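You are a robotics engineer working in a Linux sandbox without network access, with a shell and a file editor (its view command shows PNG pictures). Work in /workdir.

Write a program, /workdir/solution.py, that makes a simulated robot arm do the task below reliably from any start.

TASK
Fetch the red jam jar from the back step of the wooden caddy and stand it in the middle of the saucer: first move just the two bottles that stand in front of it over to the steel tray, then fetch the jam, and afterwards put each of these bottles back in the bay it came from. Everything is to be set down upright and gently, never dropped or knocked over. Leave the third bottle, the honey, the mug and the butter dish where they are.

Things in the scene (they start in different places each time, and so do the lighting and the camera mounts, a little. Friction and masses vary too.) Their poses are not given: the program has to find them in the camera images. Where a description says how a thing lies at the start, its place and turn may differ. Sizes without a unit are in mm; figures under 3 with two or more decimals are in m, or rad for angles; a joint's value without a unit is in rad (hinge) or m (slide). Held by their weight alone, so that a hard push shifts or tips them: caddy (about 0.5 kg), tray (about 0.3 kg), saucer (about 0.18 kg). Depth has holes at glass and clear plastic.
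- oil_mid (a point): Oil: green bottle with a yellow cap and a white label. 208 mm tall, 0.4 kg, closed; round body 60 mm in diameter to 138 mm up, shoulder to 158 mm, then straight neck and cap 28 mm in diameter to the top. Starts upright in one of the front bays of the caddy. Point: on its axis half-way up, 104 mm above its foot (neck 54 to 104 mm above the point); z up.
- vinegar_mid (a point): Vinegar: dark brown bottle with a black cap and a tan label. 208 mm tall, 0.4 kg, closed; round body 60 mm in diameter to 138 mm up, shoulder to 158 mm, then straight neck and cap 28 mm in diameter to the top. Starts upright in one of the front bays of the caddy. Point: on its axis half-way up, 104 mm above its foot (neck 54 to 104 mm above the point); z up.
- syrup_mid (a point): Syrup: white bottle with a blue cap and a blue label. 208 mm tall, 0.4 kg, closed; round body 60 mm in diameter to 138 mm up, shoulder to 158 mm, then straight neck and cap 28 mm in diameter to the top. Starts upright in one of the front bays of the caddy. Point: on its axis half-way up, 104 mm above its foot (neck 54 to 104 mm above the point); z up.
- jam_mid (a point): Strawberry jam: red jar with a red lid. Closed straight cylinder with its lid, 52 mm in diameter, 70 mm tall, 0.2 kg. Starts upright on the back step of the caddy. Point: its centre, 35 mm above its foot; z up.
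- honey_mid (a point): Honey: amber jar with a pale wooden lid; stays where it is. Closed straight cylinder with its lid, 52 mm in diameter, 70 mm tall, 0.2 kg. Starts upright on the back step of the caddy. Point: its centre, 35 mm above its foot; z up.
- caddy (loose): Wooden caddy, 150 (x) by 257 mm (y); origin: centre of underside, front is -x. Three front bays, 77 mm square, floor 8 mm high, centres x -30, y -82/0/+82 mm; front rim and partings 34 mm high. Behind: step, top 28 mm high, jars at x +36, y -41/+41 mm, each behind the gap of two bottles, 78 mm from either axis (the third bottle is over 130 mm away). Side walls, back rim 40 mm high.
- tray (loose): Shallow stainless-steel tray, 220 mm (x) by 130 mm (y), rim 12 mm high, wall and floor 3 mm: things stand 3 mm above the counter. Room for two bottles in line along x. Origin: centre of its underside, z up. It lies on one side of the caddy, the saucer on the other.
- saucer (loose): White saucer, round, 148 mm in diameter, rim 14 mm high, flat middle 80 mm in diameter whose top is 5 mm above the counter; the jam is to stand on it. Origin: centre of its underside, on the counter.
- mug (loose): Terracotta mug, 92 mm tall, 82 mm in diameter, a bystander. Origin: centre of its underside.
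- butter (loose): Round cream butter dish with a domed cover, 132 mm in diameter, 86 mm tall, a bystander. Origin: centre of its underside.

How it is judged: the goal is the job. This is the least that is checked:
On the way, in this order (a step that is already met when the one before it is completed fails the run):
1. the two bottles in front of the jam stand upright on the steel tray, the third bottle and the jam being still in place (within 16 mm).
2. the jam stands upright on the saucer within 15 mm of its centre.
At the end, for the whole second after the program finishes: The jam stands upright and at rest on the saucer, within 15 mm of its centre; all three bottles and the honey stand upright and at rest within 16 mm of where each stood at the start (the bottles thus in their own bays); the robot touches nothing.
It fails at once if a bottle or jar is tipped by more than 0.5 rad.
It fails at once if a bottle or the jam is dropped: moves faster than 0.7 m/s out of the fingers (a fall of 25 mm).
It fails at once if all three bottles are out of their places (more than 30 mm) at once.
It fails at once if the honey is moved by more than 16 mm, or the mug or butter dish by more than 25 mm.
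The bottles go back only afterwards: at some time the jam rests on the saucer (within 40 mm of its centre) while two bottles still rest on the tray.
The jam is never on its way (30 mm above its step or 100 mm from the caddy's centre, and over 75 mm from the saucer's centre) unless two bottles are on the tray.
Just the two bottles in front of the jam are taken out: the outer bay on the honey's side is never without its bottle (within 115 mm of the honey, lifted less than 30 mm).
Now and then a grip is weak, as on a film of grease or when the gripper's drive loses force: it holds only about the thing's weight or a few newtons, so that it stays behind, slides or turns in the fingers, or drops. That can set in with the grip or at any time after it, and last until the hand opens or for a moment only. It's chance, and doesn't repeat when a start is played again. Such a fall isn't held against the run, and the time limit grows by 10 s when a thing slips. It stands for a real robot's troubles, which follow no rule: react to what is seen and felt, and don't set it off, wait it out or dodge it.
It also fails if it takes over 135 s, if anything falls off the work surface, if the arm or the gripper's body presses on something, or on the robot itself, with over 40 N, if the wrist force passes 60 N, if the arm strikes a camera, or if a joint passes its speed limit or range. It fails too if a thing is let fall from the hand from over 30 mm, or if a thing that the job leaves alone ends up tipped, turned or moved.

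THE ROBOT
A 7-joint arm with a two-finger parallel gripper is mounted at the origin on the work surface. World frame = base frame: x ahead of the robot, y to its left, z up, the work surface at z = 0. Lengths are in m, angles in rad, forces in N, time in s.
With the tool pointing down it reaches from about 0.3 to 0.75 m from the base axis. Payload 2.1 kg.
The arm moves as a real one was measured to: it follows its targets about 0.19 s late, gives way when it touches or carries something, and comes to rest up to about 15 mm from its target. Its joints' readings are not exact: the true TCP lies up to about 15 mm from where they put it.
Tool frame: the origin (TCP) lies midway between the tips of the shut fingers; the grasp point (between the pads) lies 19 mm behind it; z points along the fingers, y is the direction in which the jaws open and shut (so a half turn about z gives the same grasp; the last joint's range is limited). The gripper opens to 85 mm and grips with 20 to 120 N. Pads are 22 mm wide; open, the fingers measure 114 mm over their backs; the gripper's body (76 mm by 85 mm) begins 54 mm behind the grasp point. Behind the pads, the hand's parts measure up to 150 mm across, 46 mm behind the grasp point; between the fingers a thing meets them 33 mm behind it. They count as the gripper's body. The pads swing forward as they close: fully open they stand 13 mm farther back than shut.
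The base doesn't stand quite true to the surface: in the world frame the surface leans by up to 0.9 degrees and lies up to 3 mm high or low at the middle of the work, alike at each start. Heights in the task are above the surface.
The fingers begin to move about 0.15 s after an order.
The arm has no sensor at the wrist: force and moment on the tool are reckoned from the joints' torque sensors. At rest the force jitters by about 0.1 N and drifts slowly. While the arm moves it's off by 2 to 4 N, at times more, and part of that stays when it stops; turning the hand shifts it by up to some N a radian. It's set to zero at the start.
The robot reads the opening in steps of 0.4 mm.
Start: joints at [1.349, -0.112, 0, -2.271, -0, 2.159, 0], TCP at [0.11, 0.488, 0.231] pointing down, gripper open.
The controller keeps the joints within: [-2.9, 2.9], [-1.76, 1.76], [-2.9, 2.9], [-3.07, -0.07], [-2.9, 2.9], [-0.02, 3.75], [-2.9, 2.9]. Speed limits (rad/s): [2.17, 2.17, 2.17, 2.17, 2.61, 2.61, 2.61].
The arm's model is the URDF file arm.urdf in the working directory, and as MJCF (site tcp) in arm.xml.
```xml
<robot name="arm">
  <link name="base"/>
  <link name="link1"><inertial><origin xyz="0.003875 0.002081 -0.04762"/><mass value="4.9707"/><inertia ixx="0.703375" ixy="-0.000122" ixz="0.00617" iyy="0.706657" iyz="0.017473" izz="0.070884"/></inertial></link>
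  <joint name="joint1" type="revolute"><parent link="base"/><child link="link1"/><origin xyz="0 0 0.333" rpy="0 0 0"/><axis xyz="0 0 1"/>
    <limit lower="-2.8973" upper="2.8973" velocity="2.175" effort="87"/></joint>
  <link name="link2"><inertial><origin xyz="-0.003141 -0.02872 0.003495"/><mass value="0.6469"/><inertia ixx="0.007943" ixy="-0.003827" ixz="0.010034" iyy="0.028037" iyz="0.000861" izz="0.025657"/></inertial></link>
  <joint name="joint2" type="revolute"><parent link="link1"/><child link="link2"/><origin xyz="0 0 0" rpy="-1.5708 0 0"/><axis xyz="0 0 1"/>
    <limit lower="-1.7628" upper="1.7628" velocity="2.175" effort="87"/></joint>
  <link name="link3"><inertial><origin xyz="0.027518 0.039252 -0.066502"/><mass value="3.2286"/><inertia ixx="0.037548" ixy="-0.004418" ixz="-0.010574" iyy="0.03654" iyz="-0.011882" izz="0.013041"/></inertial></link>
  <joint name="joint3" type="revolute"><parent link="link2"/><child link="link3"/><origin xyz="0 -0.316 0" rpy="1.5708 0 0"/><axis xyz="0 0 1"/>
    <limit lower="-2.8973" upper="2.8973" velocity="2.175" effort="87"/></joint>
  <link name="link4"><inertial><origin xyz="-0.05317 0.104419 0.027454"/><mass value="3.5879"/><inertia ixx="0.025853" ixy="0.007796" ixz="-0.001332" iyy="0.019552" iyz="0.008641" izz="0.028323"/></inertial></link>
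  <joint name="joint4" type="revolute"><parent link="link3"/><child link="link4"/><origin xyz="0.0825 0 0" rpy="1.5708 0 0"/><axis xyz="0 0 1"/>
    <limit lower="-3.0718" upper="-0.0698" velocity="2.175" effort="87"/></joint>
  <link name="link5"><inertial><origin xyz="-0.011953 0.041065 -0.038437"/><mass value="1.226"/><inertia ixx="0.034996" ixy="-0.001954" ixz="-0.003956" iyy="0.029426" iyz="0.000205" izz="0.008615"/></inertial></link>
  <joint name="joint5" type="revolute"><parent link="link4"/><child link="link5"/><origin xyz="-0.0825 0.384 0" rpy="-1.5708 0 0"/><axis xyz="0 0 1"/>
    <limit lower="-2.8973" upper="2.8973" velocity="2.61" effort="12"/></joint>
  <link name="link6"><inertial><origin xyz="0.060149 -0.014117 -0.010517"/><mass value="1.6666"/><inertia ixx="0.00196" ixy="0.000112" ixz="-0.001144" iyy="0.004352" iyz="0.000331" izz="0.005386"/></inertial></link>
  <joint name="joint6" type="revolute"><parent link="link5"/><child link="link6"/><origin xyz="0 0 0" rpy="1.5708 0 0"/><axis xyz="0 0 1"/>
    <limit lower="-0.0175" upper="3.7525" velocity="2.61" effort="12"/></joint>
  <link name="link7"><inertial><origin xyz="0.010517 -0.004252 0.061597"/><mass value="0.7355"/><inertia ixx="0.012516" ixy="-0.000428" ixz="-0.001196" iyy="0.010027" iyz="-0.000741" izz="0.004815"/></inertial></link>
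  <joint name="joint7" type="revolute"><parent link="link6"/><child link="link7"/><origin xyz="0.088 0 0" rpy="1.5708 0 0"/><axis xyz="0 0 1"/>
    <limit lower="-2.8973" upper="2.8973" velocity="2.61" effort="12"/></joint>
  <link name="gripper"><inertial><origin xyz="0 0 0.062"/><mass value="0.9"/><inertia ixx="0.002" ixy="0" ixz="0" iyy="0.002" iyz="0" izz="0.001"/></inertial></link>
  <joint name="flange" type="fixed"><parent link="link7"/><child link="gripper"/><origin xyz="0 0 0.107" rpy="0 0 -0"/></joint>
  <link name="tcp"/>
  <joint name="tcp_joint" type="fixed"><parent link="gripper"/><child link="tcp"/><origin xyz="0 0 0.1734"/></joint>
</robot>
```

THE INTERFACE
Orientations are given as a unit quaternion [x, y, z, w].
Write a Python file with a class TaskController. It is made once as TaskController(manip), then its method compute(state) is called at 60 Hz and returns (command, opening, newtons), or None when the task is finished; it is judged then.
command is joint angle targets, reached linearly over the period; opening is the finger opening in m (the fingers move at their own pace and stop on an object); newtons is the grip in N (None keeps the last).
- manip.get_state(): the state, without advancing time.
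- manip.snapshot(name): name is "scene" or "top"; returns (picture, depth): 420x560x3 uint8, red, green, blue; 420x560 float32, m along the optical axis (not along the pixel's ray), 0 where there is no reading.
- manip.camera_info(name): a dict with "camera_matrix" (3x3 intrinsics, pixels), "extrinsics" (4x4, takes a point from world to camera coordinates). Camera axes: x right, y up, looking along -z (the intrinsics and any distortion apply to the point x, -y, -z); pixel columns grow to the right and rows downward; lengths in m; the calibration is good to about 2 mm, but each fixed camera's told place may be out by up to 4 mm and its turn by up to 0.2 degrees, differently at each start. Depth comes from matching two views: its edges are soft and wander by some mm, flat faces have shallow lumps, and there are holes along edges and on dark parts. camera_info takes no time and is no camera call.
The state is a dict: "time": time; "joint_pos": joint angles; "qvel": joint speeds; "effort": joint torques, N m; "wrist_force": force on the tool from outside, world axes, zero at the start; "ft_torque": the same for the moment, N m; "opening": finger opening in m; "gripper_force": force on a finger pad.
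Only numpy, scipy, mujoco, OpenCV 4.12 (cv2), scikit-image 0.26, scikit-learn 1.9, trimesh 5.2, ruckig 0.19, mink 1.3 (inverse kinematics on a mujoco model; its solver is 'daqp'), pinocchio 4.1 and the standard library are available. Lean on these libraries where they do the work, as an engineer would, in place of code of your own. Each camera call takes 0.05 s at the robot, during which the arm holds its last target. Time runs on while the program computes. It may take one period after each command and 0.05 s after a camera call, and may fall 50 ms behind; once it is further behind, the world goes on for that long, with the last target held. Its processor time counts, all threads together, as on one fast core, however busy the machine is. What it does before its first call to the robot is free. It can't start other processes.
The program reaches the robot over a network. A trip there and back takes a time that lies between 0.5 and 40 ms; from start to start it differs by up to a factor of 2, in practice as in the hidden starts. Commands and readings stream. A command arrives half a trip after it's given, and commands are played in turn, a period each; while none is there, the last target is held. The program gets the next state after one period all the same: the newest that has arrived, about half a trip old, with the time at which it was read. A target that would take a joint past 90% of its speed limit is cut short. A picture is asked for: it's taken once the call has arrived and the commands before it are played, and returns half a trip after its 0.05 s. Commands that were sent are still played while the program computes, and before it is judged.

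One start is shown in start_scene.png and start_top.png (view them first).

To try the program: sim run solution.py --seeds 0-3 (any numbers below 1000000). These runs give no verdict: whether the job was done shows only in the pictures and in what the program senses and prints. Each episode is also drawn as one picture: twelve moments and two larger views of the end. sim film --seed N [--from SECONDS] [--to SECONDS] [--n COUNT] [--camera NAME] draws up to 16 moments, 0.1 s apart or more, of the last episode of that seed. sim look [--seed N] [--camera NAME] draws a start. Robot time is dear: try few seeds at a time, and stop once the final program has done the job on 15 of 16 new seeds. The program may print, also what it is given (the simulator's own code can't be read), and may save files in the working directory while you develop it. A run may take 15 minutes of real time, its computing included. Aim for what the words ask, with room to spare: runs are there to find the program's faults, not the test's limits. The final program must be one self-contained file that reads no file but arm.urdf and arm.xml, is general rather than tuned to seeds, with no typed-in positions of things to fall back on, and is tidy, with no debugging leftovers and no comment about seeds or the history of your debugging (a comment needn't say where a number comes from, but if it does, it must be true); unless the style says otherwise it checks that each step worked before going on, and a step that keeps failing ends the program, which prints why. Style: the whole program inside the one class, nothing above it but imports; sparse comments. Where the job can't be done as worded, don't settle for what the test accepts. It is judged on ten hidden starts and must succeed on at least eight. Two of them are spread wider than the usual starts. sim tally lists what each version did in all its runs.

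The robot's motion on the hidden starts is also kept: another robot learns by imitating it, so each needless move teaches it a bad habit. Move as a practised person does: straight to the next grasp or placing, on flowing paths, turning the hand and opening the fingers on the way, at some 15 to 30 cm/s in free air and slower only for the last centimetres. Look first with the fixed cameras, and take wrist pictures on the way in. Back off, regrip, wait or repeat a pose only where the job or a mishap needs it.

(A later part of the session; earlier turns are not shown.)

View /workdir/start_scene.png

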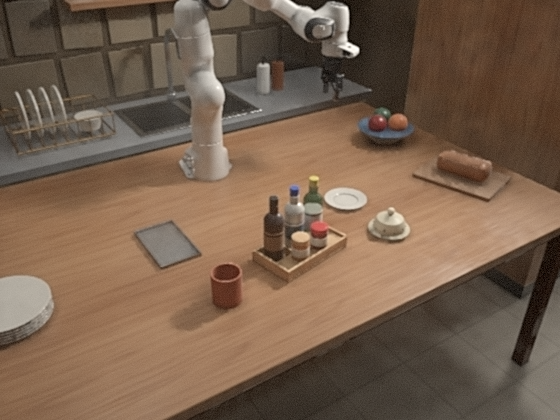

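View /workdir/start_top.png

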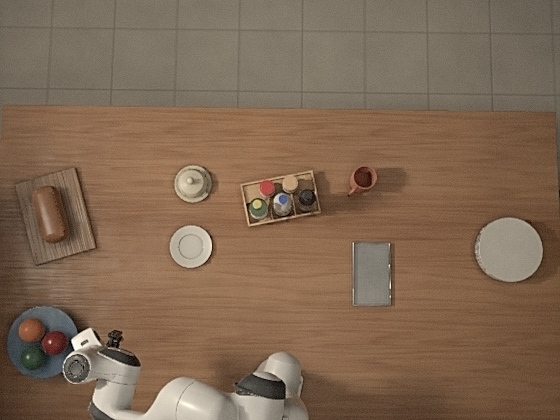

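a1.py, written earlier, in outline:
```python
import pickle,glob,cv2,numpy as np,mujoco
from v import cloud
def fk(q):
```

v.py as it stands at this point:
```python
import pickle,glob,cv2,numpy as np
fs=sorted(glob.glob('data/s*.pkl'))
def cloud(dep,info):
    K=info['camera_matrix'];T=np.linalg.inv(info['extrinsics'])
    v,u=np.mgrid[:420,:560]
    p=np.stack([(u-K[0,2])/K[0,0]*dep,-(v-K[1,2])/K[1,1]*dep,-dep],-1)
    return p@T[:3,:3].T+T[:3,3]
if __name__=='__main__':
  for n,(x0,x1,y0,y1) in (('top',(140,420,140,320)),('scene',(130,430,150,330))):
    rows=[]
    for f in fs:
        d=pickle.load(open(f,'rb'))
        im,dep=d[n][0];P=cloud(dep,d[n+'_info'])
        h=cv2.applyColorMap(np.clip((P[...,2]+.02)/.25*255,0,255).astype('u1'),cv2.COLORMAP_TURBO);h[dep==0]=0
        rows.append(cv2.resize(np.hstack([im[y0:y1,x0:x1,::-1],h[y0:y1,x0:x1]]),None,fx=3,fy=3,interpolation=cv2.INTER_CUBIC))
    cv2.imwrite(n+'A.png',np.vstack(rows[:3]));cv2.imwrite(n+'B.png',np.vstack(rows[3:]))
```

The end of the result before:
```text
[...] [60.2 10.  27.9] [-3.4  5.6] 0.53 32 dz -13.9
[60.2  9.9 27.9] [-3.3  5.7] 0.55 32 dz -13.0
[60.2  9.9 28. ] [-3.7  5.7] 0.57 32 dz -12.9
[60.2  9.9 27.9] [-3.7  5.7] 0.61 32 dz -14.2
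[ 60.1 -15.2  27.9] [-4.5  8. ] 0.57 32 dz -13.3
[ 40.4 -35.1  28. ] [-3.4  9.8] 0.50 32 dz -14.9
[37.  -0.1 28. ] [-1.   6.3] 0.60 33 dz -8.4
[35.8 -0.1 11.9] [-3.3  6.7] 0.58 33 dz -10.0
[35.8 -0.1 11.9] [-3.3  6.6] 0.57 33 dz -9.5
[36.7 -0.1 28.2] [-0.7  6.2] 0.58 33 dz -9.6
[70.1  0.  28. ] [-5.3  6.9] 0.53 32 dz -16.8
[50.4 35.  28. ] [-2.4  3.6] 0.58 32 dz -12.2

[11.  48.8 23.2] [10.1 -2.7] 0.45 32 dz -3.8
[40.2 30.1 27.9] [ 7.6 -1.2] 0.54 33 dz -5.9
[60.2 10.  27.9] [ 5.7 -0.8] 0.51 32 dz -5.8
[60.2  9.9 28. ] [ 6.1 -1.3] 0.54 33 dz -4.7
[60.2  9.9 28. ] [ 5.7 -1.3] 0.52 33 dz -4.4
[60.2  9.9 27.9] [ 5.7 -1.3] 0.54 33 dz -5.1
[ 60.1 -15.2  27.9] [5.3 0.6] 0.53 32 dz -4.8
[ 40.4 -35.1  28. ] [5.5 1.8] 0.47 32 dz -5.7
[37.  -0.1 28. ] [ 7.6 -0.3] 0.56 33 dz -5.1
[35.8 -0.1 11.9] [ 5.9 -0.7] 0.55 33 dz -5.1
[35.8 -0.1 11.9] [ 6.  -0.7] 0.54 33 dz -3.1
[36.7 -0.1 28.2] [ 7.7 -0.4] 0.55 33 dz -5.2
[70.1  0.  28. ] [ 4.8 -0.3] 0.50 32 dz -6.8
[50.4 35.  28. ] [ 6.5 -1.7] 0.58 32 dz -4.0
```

```bash
cd /workdir; cat > a5.py <<'E'
from a1 import *
rows=[]
for d in E[:2]:
  t=[]
  for i,ax in ((5,1),(9,1),(3,0),(10,0)):
    s=d['shots'][i];p,R=fk(s['st']['joint_pos'])
    u=np.arange(-100,100,.4)*1e-3;w=np.arange(-220,30,.4)*1e-3
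    P=p+u[None,:,None]*R[:,ax]+w[:,None,None]*R[:,2]
    uv=proj(P,d['scene_info']).astype('f4');a=cv2.remap(s['scene'][0][...,::-1].copy(),uv[...,0],uv[...,1],cv2.INTER_CUBIC)
    a=(255*(a/255)**.7).astype('u1')
    a[::50,::3]=(0,255,0);a[::3,::50]=(0,255,0);a[550,:]=255;a[:,250]=255
    t.append(a)
  rows.append(np.hstack(t))
cv2.imwrite('p.png',np.vstack(rows))
E
python3 a5.py
```

View /workdir/p.png

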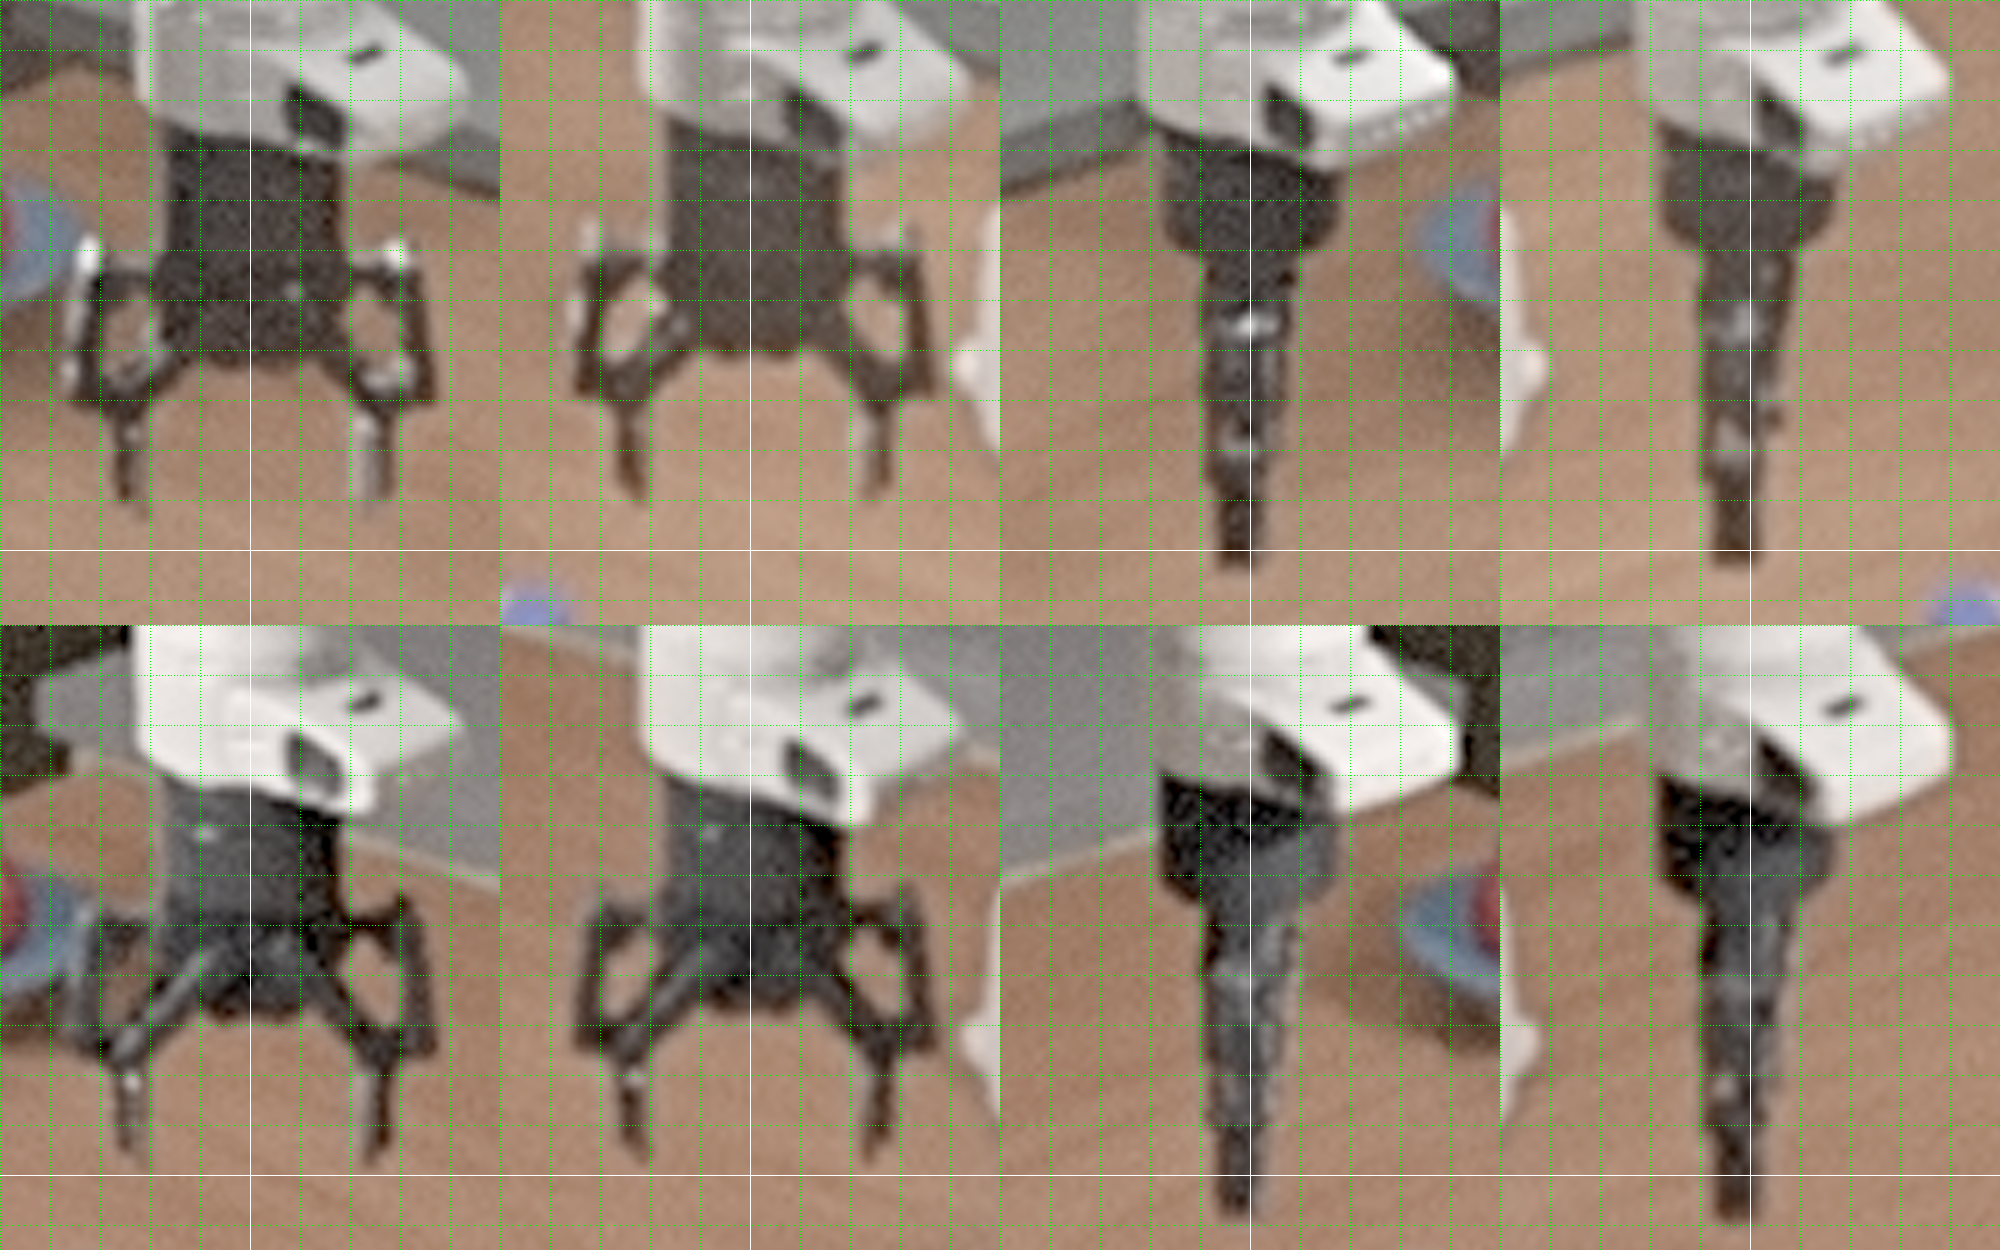

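```bash
cd /workdir; cat > solution.py <<'E'
import cv2
import mujoco
import numpy as np
from scipy import ndimage
from scipy.spatial.transform import Rotation


class TaskController:
    BOTTLE_H, JAR_H = 0.208, 0.070
    BAYS = np.array([[-0.030, -0.082], [-0.030, 0.0], [-0.030, 0.082]])
    STEPS = np.array([[0.036, -0.041], [0.036, 0.041]])
    BAY_Z, STEP_Z, TRAY_Z, SAUCER_Z = 0.008, 0.028, 0.003, 0.005
    CELL = 0.003
    MAP_X, MAP_Y = np.arange(0.12, 0.93, CELL), np.arange(-0.69, 0.69, CELL)

    def project(self, cam, points):
        k, t = self.cams[cam]["camera_matrix"], self.cams[cam]["extrinsics"]
        c = np.asarray(points) @ t[:3, :3].T + t[:3, 3]
        return k[:2, 2] + np.diag(k)[:2] * c[..., :2] * [-1, 1] / c[..., 2:]

    def pixel_jacobian(self, cam, point):
        return (self.project(cam, point + 1e-4 * np.eye(3)) - self.project(cam, point)).T / 1e-4

    def cloud(self, cam, depth):
        k, t = self.cams[cam]["camera_matrix"], self.cams[cam]["extrinsics"]
        v, u = np.nonzero(depth > 0)
        d = depth[v, u]
        c = np.stack([(u - k[0, 2]) / k[0, 0] * d, (k[1, 2] - v) / k[1, 1] * d, -d], 1)
        return (c - t[:3, 3]) @ t[:3, :3]

    def above(self, xy, height):
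        xy = np.asarray(xy)
        ground = np.concatenate([xy, (xy @ self.plane[:2] + self.plane[2])[..., None]], -1)
        return ground + np.multiply.outer(height, self.up)

    @staticmethod
    def turn(yaw):
        return np.array([[np.cos(yaw), -np.sin(yaw)], [np.sin(yaw), np.cos(yaw)]])

    @staticmethod
    def sample(image, uv):
        uv = uv.astype(np.float32)
        return cv2.remap(image, uv[..., 0], uv[..., 1], cv2.INTER_CUBIC, borderMode=cv2.BORDER_REPLICATE)

    @staticmethod
    def ring(radius):
        a = np.linspace(0, 2 * np.pi, 32, endpoint=False)
        return radius * np.c_[np.cos(a), np.sin(a)]

    def cylinder(self, xy, radius, low, high):
        return np.vstack([self.above(xy + self.ring(radius), h) for h in (low, high)])

    def rectangle(self, xy, yaw, size):
        return xy + np.array([[1, 1], [-1, 1], [-1, -1], [1, -1]]) * np.array(size) / 2 @ self.turn(yaw).T

    def outline(self, cam, solid, count=48):
        """Evenly spaced pixels and outward normals along the picture of a convex solid."""
        hull = cv2.convexHull(self.project(cam, solid).astype(np.float32))[:, 0].astype(float)
        hull = np.vstack([hull, hull[:1]])
        s = np.r_[0, np.cumsum(np.linalg.norm(np.diff(hull, axis=0), axis=1))]
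        at = (np.arange(count) + 0.5) * s[-1] / count
        uv = np.stack([np.interp(at, s, hull[:, i]) for i in (0, 1)], 1)
        normal = (np.roll(uv, -1, 0) - np.roll(uv, 1, 0))[:, ::-1] * [1, -1]
        return uv, normal / np.linalg.norm(normal, axis=1, keepdims=True)

    def edge_scores(self, image, uv, normal, shifts):
        at = uv + shifts[:, None]
        step = self.sample(image, at + 0.9 * normal) - self.sample(image, at - 0.9 * normal)
        return np.sqrt(np.linalg.norm(np.atleast_3d(step), axis=2) + 10).mean(1)

    @staticmethod
    def best_shift(score, reach):
        """Coarse-to-fine grid search for the pixel shift with the highest score."""
        best = np.zeros(2)
        for span, step in ((reach, 0.5), (0.5, 0.1)):
            axis = np.arange(-span, span + 1e-6, step)
            shifts = best + np.stack(np.meshgrid(axis, axis), -1).reshape(-1, 2)
            scores = score(shifts)
            best = shifts[scores.argmax()]
        return best, scores.max()

    def fit_solids(self, image, solids, reach):
        """Level shift that best lays the solids' outlines on edges of the top picture."""
        uv, normal = (np.vstack(part) for part in zip(*(self.outline("top", s) for s in solids)))
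        shift, score = self.best_shift(lambda s: self.edge_scores(image, uv, normal, s), reach)
        return np.linalg.solve(self.pixel_jacobian("top", solids[0].mean(0))[:, :2], shift), score

    def fit_rectangle(self, image, xy, yaw, size, height):
        fits = []
        for a in yaw + np.arange(-0.06, 0.061, 0.015):
            shift, score = self.fit_solids(image, [self.above(self.rectangle(xy, a, size), height)], 3)
            fits.append((score, a, xy + shift))
        _, yaw, xy = max(fits, key=lambda f: f[0])
        return xy, yaw

    def fit_surface(self, points):
        p = points[::7]
        p = p[(abs(p[:, 0] - 0.5) < 0.3) & (abs(p[:, 1]) < 0.6) & (abs(p[:, 2]) < 0.04)]
        a, keep = np.c_[p[:, :2], np.ones(len(p))], np.ones(len(p), bool)
        for band in (0.015, 0.01, 0.008, 0.008):
            self.plane = np.linalg.lstsq(a[keep], p[keep, 2], rcond=None)[0]
            keep = abs(a @ self.plane - p[:, 2]) < band
        self.up = np.r_[-self.plane[:2], 1] / np.linalg.norm(np.r_[self.plane[:2], 1])

    def cell(self, xy):
        return (np.asarray(xy) - [self.MAP_X[0], self.MAP_Y[0]]) / self.CELL

    def height_map(self, points):
        h = points[:, 2] - points[:, :2] @ self.plane[:2] - self.plane[2]
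        i, j = np.round(self.cell(points[:, :2] - np.outer(h, self.up[:2]))).astype(int).T
        grid = np.full((len(self.MAP_X), len(self.MAP_Y)), -1, np.float32)
        ok = (i >= 0) & (i < grid.shape[0]) & (j >= 0) & (j < grid.shape[1])
        np.maximum.at(grid, (i[ok], j[ok]), h[ok].astype(np.float32))
        return cv2.medianBlur(cv2.morphologyEx(grid, cv2.MORPH_CLOSE, np.ones((3, 3))), 3)

    def match(self, grid, shape, yaws, half, allowed=None):
        """Best place and turn of a template, given as a function of its local x and y."""
        axis = np.arange(-round(half / self.CELL), round(half / self.CELL) + 1) * self.CELL
        local = np.stack(np.meshgrid(axis, axis, indexing="ij"), -1)
        best = (-np.inf, None, None)
        for yaw in yaws:
            score = cv2.filter2D(grid, -1, shape(local @ self.turn(yaw)).astype(np.float32))
            if allowed is not None:
                score[~allowed] = -np.inf
            i, j = np.unravel_index(score.argmax(), score.shape)
            if score[i, j] > best[0]:
                best = (score[i, j], np.array([self.MAP_X[i], self.MAP_Y[j]]), yaw)
        return best

    @staticmethod
    def contrast(distance, border):
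        inside, outside = distance < 0, (distance >= 0) & (distance < border)
        return inside / inside.sum() - outside / outside.sum()

    def find_caddy(self, image, heights):
        def shape(p):
            box = (abs(p) - [0.075, 0.1285]).max(-1)
            return self.contrast(box, 0.02)

        low = np.clip(heights, 0, 0.035)
        tall = ((heights > 0.17) & (heights < 0.25) & ~self.arm_cells(heights)).astype(np.float32)
        row = cv2.blur(tall, (70, 70))
        _, xy, yaw = self.match(low, shape, np.arange(-0.9, 0.91, 0.05), 0.18, row > 0.6 * row.max())
        return self.fit_rectangle(image, xy, yaw, (0.150, 0.257), 0.038)

    def arm_cells(self, heights):
        labels, _ = ndimage.label(heights > 0.04)
        return np.isin(labels, np.unique(labels[heights > 0.28]))

    def fit_bottle(self, image, xy, foot, reach=4):
        cap = self.cylinder(xy, 0.014, foot + 0.19, foot + self.BOTTLE_H)
        body = self.cylinder(xy, 0.030, foot + 0.03, foot + 0.138)
        shift, score = self.fit_solids(image, [cap, body], reach)
        return xy + shift, score

    def fit_jar(self, image, xy, foot, reach=4):
        shift, score = self.fit_solids(image, [self.cylinder(xy, 0.026, foot + 0.055, foot + self.JAR_H)], reach)
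        return xy + shift, score

    def find_dishes(self, image, heights):
        ground = self.above(np.stack(np.meshgrid(self.MAP_X, self.MAP_Y, indexing="ij"), -1), 0.008)
        rgb = self.sample(image, self.project("top", ground))
        grey = -(rgb[..., 0] - rgb[..., 2]) / (rgb.sum(2) + 1)
        flat = cv2.blur(((heights > 0.03) | (heights < -0.03)).astype(np.float32), (25, 25)) < 0.15
        white = grey + 0.3 * np.log(rgb.sum(2).clip(30))
        s1, saucer, _ = self.match(white, lambda p: self.contrast(np.linalg.norm(p, axis=-1) - 0.074, 0.015), [0], 0.095, flat)
        apart = np.linalg.norm(ground[..., :2] - saucer, axis=-1) > 0.15
        s2, tray, yaw = self.match(grey, lambda p: self.contrast((abs(p) - [0.11, 0.065]).max(-1), 0.015),
                                  np.arange(-0.9, 0.91, 0.06), 0.15, flat & apart)
        shift, s3 = self.fit_solids(image, [self.above(saucer + self.ring(0.074), 0.013)], 3)
        return saucer + shift, self.fit_rectangle(image, tray, yaw, (0.22, 0.13), 0.011), (s1, s2, s3)

    def neck_shift(self, image, xy, foot, reach=5):
        neck = self.cylinder(xy, 0.014, foot + 0.165, foot + self.BOTTLE_H)
        uv, normal = self.outline("scene", neck)
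        free = normal[:, 1] < 0.4
        return self.best_shift(lambda s: self.edge_scores(image, uv[free], normal[free], s), reach)
E
cat > t1.py <<'E'
import pickle,glob,time,numpy as np,cv2
from solution import TaskController as T
np.set_printoptions(precision=1,suppress=True,linewidth=170)
tiles=[]
for f in sorted(glob.glob('data/s*.pkl')):
    d=pickle.load(open(f,'rb'));s=T.__new__(T);s.cams={n:d[n+'_info'] for n in('top','scene')}
    t0=time.process_time()
    im=d['top'][0][0].astype('f4');P=s.cloud('top',d['top'][0][1]);s.fit_surface(P);H=s.height_map(P)
    c,yaw=s.find_caddy(im,H);sa,(tr,ty),sc=s.find_dishes(im,H)
    print(f,'plane',s.plane*1e3,'caddy',c*1e3,round(yaw,3),'sau',sa*1e3,'tray',tr*1e3,round(ty,2),np.array(sc)*100,time.process_time()-t0)
    R=s.turn(yaw);sol=[s.above(s.rectangle(c,yaw,(.15,.257)),.038),s.above(s.rectangle(tr,ty,(.22,.13)),.011),s.above(sa+s.ring(.074),.013)]
    for b in s.BAYS:
        xy,q=s.fit_bottle(im,c+R@b,.008);x2=s.fit_solids(im,[s.cylinder(xy,.014,.198,.216)],1)[0]
        sh,q2=s.neck_shift(d['scene'][0][0].astype('f4'),xy,.008)
        print('   bottle',1e3*((xy-c)@R-b),'%.1f'%q,'caponly',x2*1e3,'scene',sh,'%.1f'%q2,'h %.0f'%(1e3*H[tuple(s.cell(xy).round().astype(int))]));sol.append(s.cylinder(xy,.014,.198,.216))
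    for b in s.STEPS:
        xy,q=s.fit_jar(im,c+R@b,.028);print('   jar',1e3*((xy-c)@R-b),'%.1f'%q);sol.append(s.cylinder(xy,.026,.083,.098))
    a=cv2.resize(d['top'][0][0][...,::-1],None,fx=3,fy=3,interpolation=cv2.INTER_CUBIC)
    for o in sol:
        for u in s.outline('top',o,30)[0]:cv2.circle(a,tuple(((u+.5)*3-.5).round().astype(int)),1,(0,255,0),-1)
    tiles.append(a[400:960,390:1290])
cv2.imwrite('p.png',np.vstack([np.hstack(tiles[i:i+2]) for i in(0,2,4)]))
E
python3 t1.py
```

View /workdir/p.png

```text
data/s0_980.pkl plane [ 4.  -7.7 -3.7] caddy [633.9 110.2] 0.035 sau [ 538.2 -371.6] tray [501.  402.9] 0.16 [  37.6   14.4 1630.4] 2.243851695
   bottle [2.6 0.2] 12.0 caponly [-0.  -0.3] scene [-0.7  2. ] 8.2 h 213
   bottle [4.6 0.7] 11.6 caponly [0. 0.] scene [-1.4  1.3] 9.7 h 217
   bottle [ 5.5 -0.2] 9.9 caponly [ 1.9 -2.6] scene [-1.3  1.9] 9.5 h 212
   jar [-2.9 -0.9] 9.3
   jar [7.4 0.4] 9.9
data/s1_987.pkl plane [  7.2 -12.8  -5.8] caddy [ 662.7 -117.9] 0.185 sau [ 519.9 -356.7] tray [433.9 288.7] 0.15 [  29.9   10.6 1559.6] 2.1032894450000006
   bottle [-1.6  0.6] 11.4 caponly [-0.   0.3] scene [ 0.6 -0.5] 9.1 h 214
   bottle [-0.1 -0.3] 10.5 caponly [-0.3 -0. ] scene [-0.3  4.1] 8.0 h 211
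   bottle [2. 2.] 10.1 caponly [2.2 2. ] scene [-0.9  4.4] 9.2 h 205
   jar [-2.1  0.4] 8.7
   jar [ 2.1 -0.3] 9.5
data/s2_978.pkl plane [  6.7 -10.9   4.9] caddy [627.5 -61.6] -0.135 sau [ 365.3 -231. ] tray [510.7 253.4] 0.03 [  32.2   13.7 1582.7] 2.202052868
   bottle [2.3 1.9] 12.6 caponly [-0.6  0.3] scene [-1.1 -0.4] 8.9 h 216
   bottle [ 1.4 -0.8] 11.6 caponly [ 3.2 -1.3] scene [-1.   4.3] 7.6 h 209
   bottle [2.3 1.9] 9.8 caponly [ 2.9 -3.8] scene [-2.4  1. ] 10.0 h 211
   jar [3. 1.] 10.7
   jar [5.1 0.7] 8.7
data/s3_982.pkl plane [  8.6 -12.1   1.2] caddy [677.9 -76.5] -0.485 sau [ 583.9 -312.7] tray [425.  161.6] -0.15 [  41.6   14.3 1531.3] 2.180230107
   bottle [ 2.4 -0.9] 11.0 caponly [ 1.3 -1.6] scene [-0.  2.] 7.8 h 215
   bottle [5.3 3.2] 8.3 caponly [-0.3 -0. ] scene [-3.1  2.3] 7.9 h 209
   bottle [6.3 0.9] 12.0 caponly [-0.3 -0. ] scene [-0.9  0.7] 9.0 h 206
   jar [3.4 1.8] 8.3
   jar [ 7.7 -0.9] 11.3
data/s4_2103.pkl plane [  6.3 -11.2   1.6] caddy [660.1  13.3] -0.315 sau [ 571.2 -349.5] tray [422.  330.7] 0.06 [  37.2   12.6 1547.2] 1.6169450450000014
   bottle [-3.3 -0.3] 11.8 caponly [-0.3  0. ] scene [-0.   2.8] 8.1 h 209
   bottle [-0.9  0.7] 8.2 caponly [ 1.3 -0. ] scene [-1.3  2.2] 8.4 h 214
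   bottle [ 1. -0.] 11.6 caponly [ 1.3 -0. ] scene [-0.6  1.4] 10.6 h 217
   jar [2.1 1.4] 10.2
   jar [ 3.4 -0.4] 9.0
data/s5_2098.pkl plane [ -0.8 -13.1   0.5] caddy [592.6  57.7] -0.465 sau [387.7 426.4] tray [ 406.8 -329.7] -0.02 [  29.1   12.6 1387.3] 1.9871689969999995
   bottle [2.2 0.8] 8.8 caponly [ 0.4 -2.2] scene [-0.9  2.8] 8.9 h 215
   bottle [-0.4 -1.3] 10.2 caponly [ 0.7 -0.3] scene [1.  2.9] 8.2 h 208
   bottle [ 0.9 -0.3] 11.7 caponly [-0.3 -0.3] scene [-0.3 -2. ] 9.3 h 212
   jar [6.8 0.4] 7.7
   jar [5.1 3.1] 9.2
```

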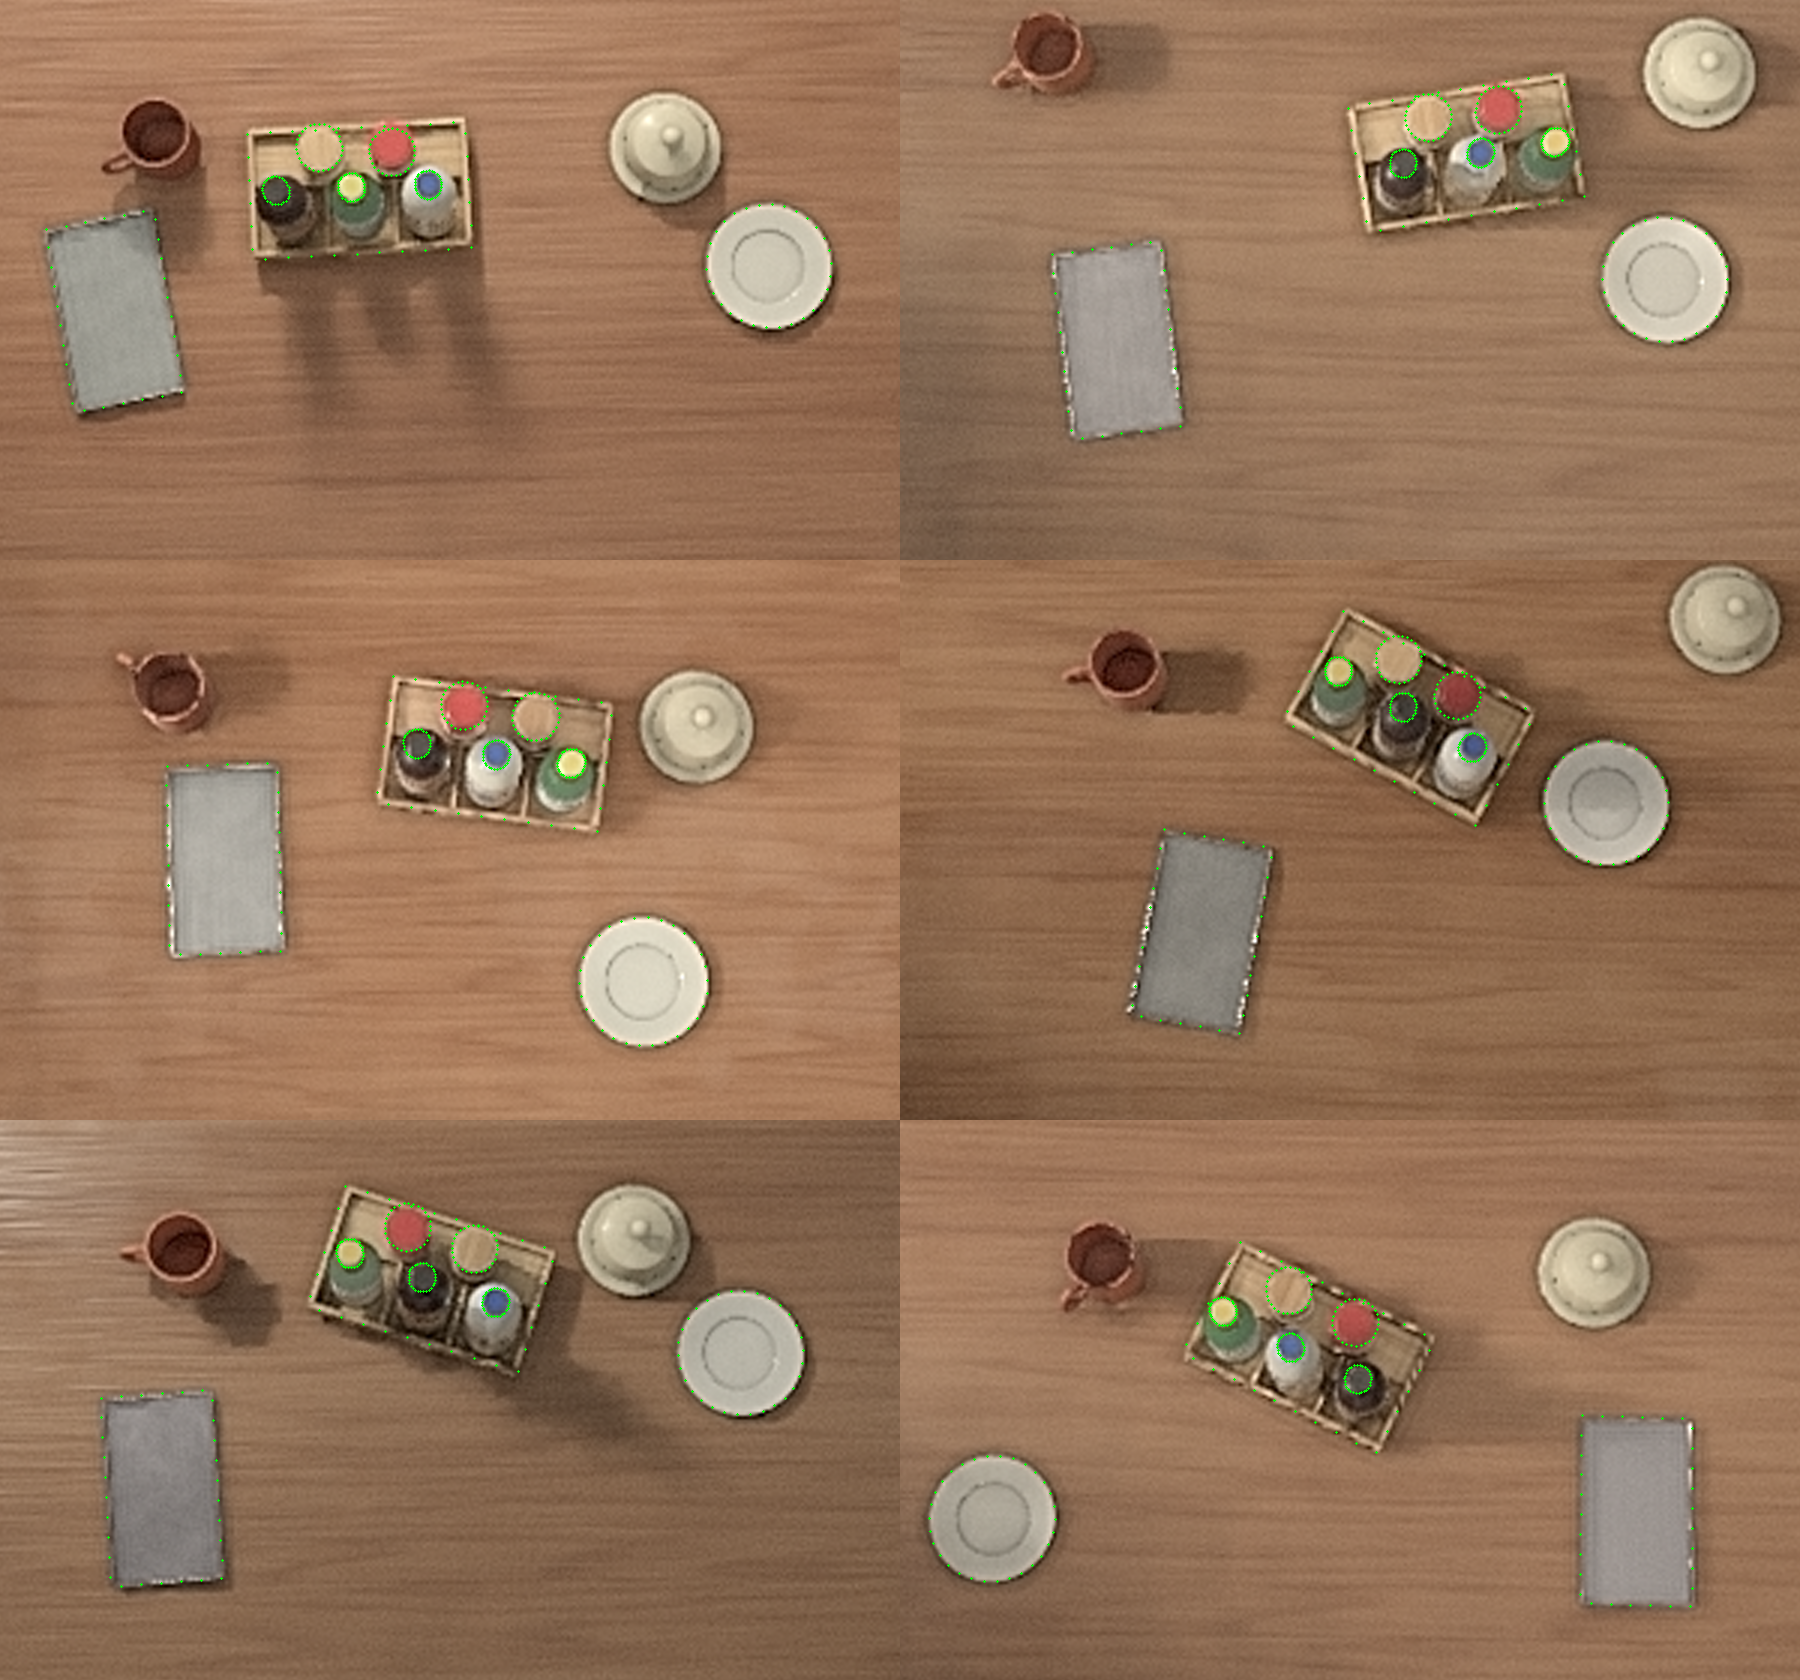

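```bash
cd /workdir; cat > t2.py <<'E'
import pickle,glob,time,numpy as np,cv2
from solution import TaskController as T
C=[(634,110),(663,-118),(627,-62),(678,-76),(660,13),(593,58)]
rows=[]
for f,c in zip(sorted(glob.glob('data/s*.pkl')),C):
    d=pickle.load(open(f,'rb'));s=T.__new__(T);s.cams={n:d[n+'_info'] for n in('top','scene')};r=[]
    for n in('top','scene'):
        u=s.project(n,np.r_[c,110]/1e3).astype(int)
        r.append(cv2.resize(d[n][0][0][u[1]-42:u[1]+42,u[0]-42:u[0]+42,::-1],None,fx=6,fy=6,interpolation=cv2.INTER_CUBIC))
    rows.append(np.hstack(r))
cv2.imwrite('p.png',np.vstack([np.hstack(rows[i:i+2]) for i in(0,2,4)]))
E
python3 t2.py
```

View /workdir/p.png

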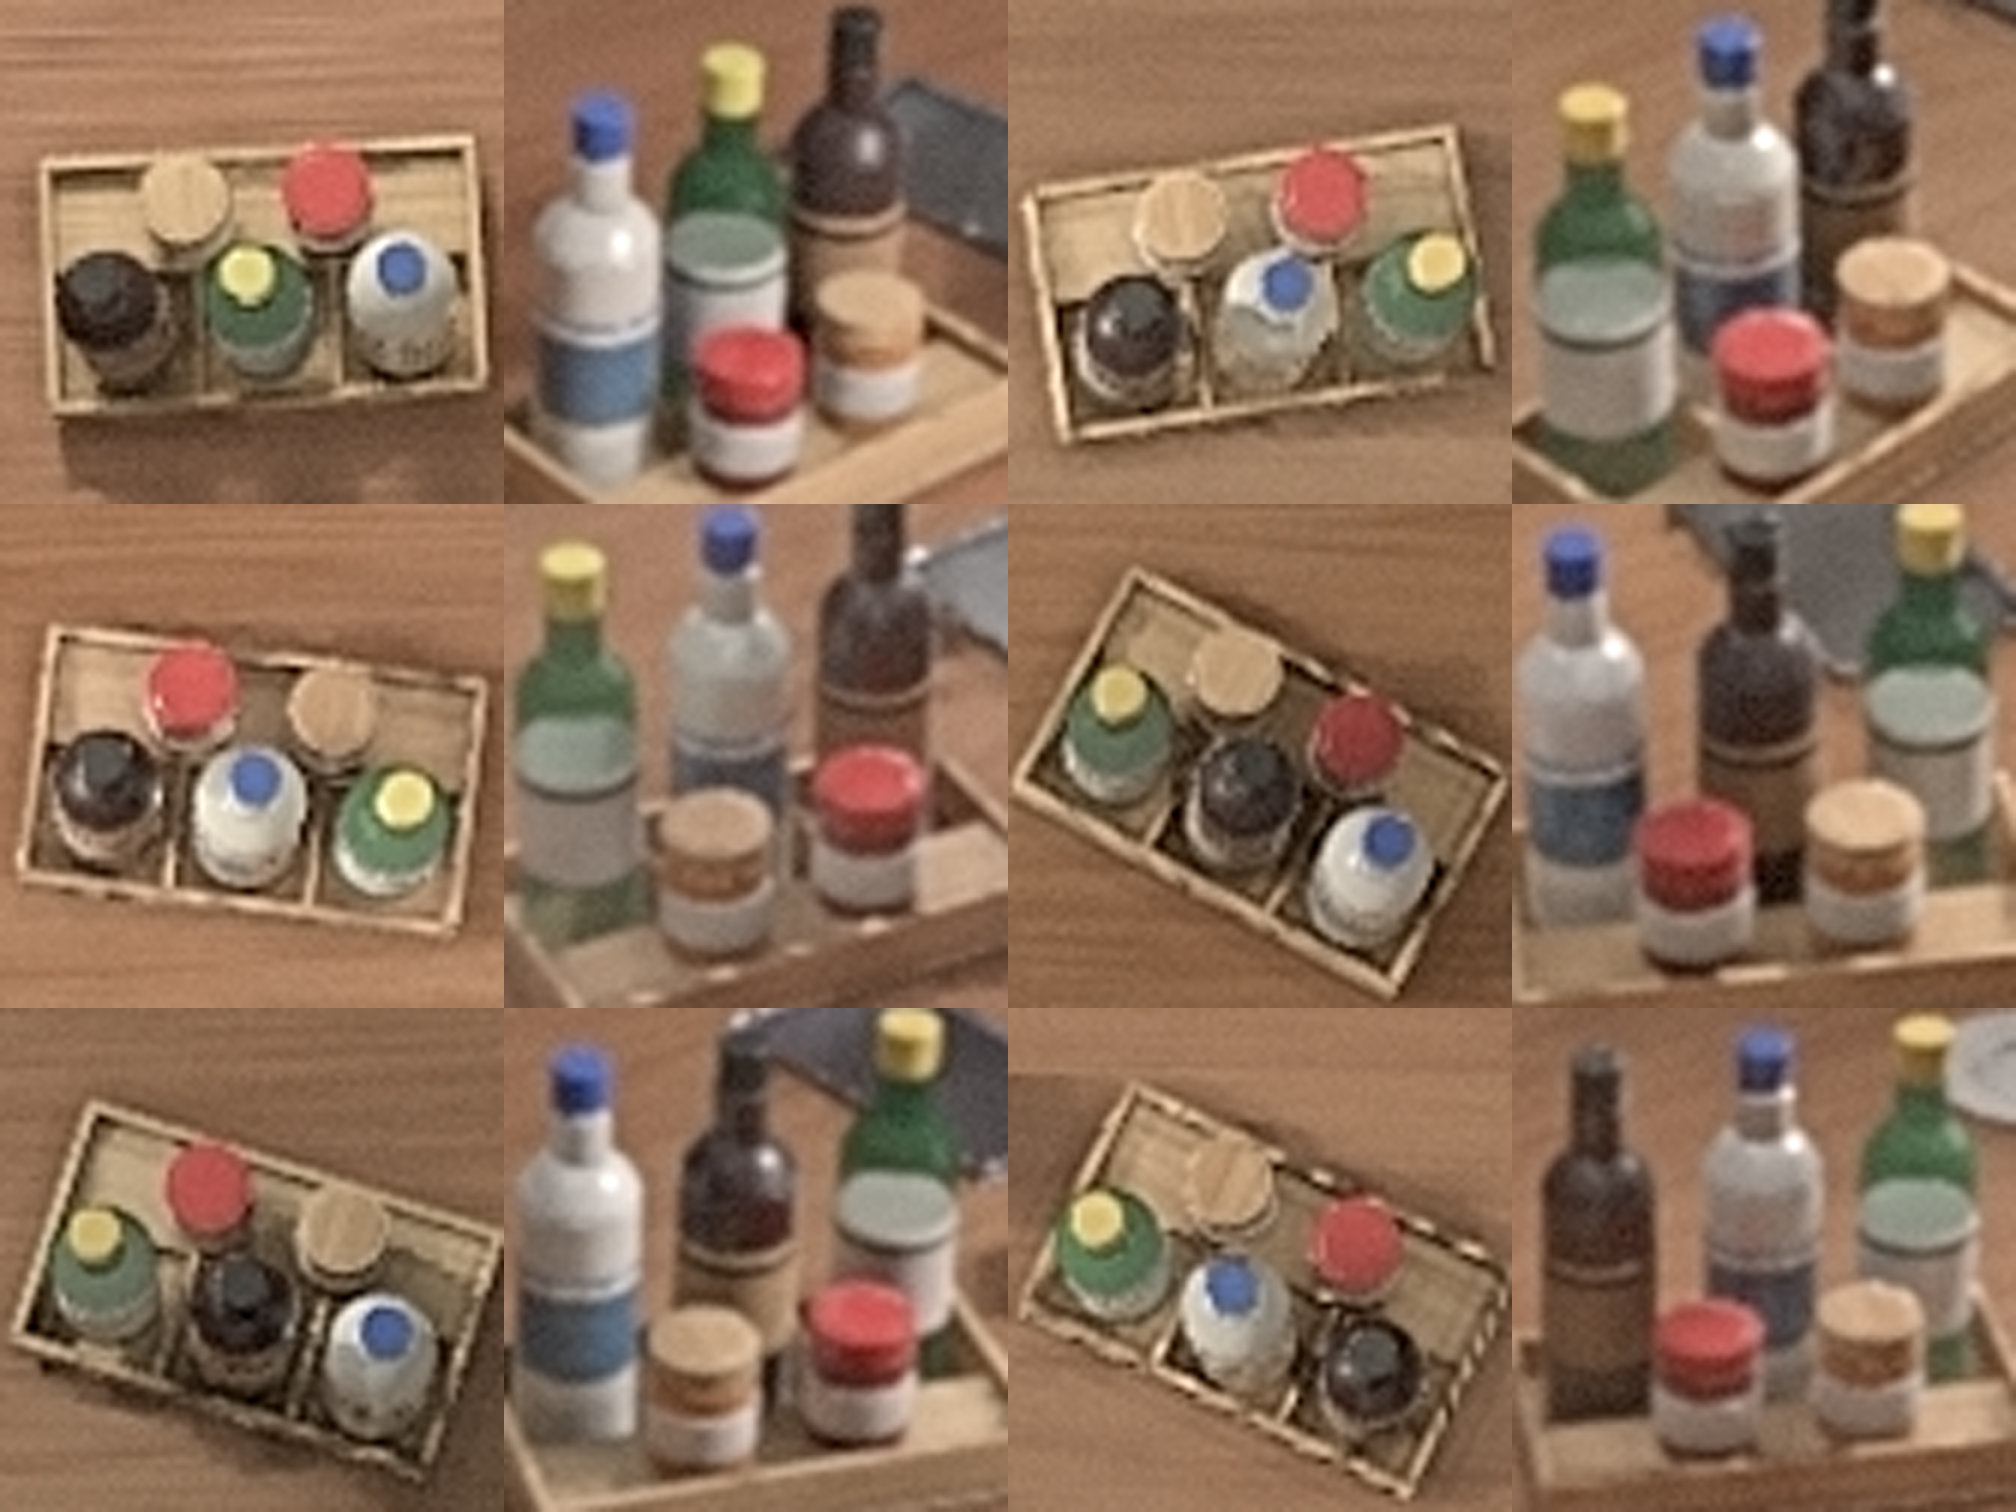

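```bash
cd /workdir; cat > t3.py <<'E'
import pickle,glob,time,numpy as np,cv2
from solution import TaskController as T
cv2.setNumThreads(1)
np.set_printoptions(precision=1,suppress=True,linewidth=170)
def tint(im,k):
    r,g,b=np.moveaxis(im,2,0)
    return {'oil':(g-b).clip(40,None),'syrup':(b-r).clip(-10,None),'jam':(r-g).clip(50,None),'vinegar':-r.clip(60,130)}[k]
def fit(s,cam,im,k,xy,foot,reach=4):
    f=tint(im,k)
    if k=='jam':sol=s.cylinder(xy,.026,foot+.045,foot+.07)
    elif k=='vinegar' and cam=='top':sol=np.vstack([s.cylinder(xy,.014,foot+.185,foot+.208),s.cylinder(xy,.03,foot+.105,foot+.14)])
    else:sol=s.cylinder(xy,.014,foot+.185,foot+.208)
    uv,n=s.outline(cam,sol)
    sh,q=s.best_shift(lambda S:sum(s.sample(f,uv+S[:,None]-w*n)-s.sample(f,uv+S[:,None]+w*n) for w in(.7,1.5)).mean(1)/2,reach)
    return sh,q,np.linalg.solve(s.pixel_jacobian(cam,sol.mean(0))[:,:2],sh)
for f in sorted(glob.glob('data/s*.pkl')):
    d=pickle.load(open(f,'rb'));s=T.__new__(T);s.cams={n:d[n+'_info'] for n in('top','scene')}
    im=d['top'][0][0].astype('f4');P=s.cloud('top',d['top'][0][1]);s.fit_surface(P);H=s.height_map(P)
    c,yaw=s.find_caddy(im,H);g=im[...,1].copy();F=[]
    for a in yaw+np.arange(-.05,.051,.005):
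        r=s.rectangle(c,a,(.145,.252));r2=s.rectangle(c,a,(.145,.252))
        loc=(r-c)@s.turn(a);uv,n=s.outline('top',s.above(r,np.where(loc[:,0]>0,.04,.034)),96)
        sh,q=s.best_shift(lambda S:(s.sample(g,uv+S[:,None])-np.maximum(s.sample(g,uv+S[:,None]+1.6*n),s.sample(g,uv+S[:,None]-1.6*n))).mean(1),3)
        F.append((q,a,c+np.linalg.solve(s.pixel_jacobian('top',s.above(c,.04))[:,:2],sh)))
    q,yaw,c=max(F,key=lambda x:x[0]);R=s.turn(yaw);print(f,c*1e3,yaw,q)
    for k,B,z in(('oil',s.BAYS,.008),('syrup',s.BAYS,.008),('vinegar',s.BAYS,.008),('jam',s.STEPS,.028)):
        r=[fit(s,'top',im,k,c+R@b,z) for b in B];i=np.argmax([x[1] for x in r]);xy=c+R@B[i]+r[i][2]
        sc=fit(s,'scene',d['scene'][0][0].astype('f4'),k,xy,z,6)
        print('  %8s'%k,i,np.array([x[1] for x in r]),r[i][2]@R*1e3,'rep',fit(s,'top',d['top'][1][0].astype('f4'),k,xy,z)[2]*1e3,'scene',sc[0],'%.0f'%sc[1])
E
python3 t3.py
```

```text
data/s0_980.pkl [638.6 110.5] 0.035000000000000794 48.467655
       oil 1 [ 0. 19.  0.] [2.6 0.2] rep [0. 0.] scene [-1.6  1. ] 18
     syrup 0 [36.3  0.6  0. ] [-1.3  0.1] rep [-0.3  0. ] scene [-1.5  1.9] 34
   vinegar 2 [10.9 16.7 32.5] [-1.3  0.4] rep [-0.3  0. ] scene [-0.9  2.2] 40
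       jam 0 [29.  0.] [ 4.6 -0.2] rep [0. 0.] scene [-2.1  1.7] 22
data/s1_987.pkl [ 662.7 -117.9] 0.17500000000000093 56.562473
       oil 0 [15.8  0.   0. ] [ 0.9 -0.5] rep [0. 0.] scene [ 0.4 -1. ] 10
     syrup 1 [ 0.5 35.9  0. ] [-0.9  0.8] rep [0. 0.] scene [-0.4  0.3] 21
   vinegar 2 [13.4  9.6 26.8] [-2.  -2.3] rep [0.3 0. ] scene [1.5 3.7] 29
       jam 0 [23.5  0. ] [ 3.5 -0.6] rep [-0.4  0.3] scene [ 0.4 -0.1] 17
data/s2_978.pkl [627.9 -61.6] -0.13499999999999937 55.461117
       oil 0 [19.6  0.   0. ] [2.7 1.9] rep [0. 0.] scene [-1.5 -0.5] 9
     syrup 1 [ 0.7 38.7  0. ] [ 2.  -0.4] rep [0.  0.3] scene [-1.6  0.2] 19
   vinegar 2 [16.9  6.6 29.2] [6.9 2.5] rep [-0.3  0.3] scene [-3.8  1.4] 27
       jam 1 [ 0.  26.7] [4.1 0.9] rep [ 0.3 -0.3] scene [-1.9 -0.3] 14
data/s3_982.pkl [681.9 -78.2] -0.48499999999999965 58.018993
       oil 2 [ 0.   0.  11.2] [4.4 0.9] rep [0.3 0. ] scene [-0.1  0.5] 7
     syrup 0 [31.9  0.1  0.1] [-0.4 -0.6] rep [0. 0.] scene [-1.7  1.7] 21
   vinegar 2 [15.6 17.2 20.6] [4.7 1.8] rep [0. 0.] scene [3.4 6.4] 4
       jam 0 [7.2 0. ] [-4.1 -0.6] rep [0. 0.] scene [0.7 2.6] 11
data/s4_2103.pkl [659.8  14. ] -0.3299999999999995 54.89087
       oil 2 [0.  0.  9.9] [3.6 0.5] rep [0. 0.] scene [-2.4  2.2] 8
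     syrup 0 [36.5  0.9  0. ] [-0.7 -0.9] rep [0. 0.] scene [-0.4  2.2] 30
   vinegar 1 [12.6 24.  15.9] [4.5 1.1] rep [0.  0.3] scene [-2.   1.1] 27
       jam 1 [ 0.  14.6] [6.5 2.5] rep [-0.3  0.3] scene [-3.3  0.9] 17
data/s5_2098.pkl [594.  57.] -0.43999999999999967 47.53557
       oil 2 [ 0.   0.  14.7] [1.3 1. ] rep [0. 0.] scene [-1.1 -1.4] 5
     syrup 1 [ 0.  36.8  0.9] [-1.3  0.4] rep [0. 0.] scene [ 0.5 -1.1] 16
   vinegar 0 [23.2 11.2 23.2] [5.  1.7] rep [ 0.3 -0.7] scene [-1.   1.7] 29
       jam 0 [15.1  0. ] [0.8 0.8] rep [ 0.  -0.3] scene [ 0.1 -0.5] 12
```

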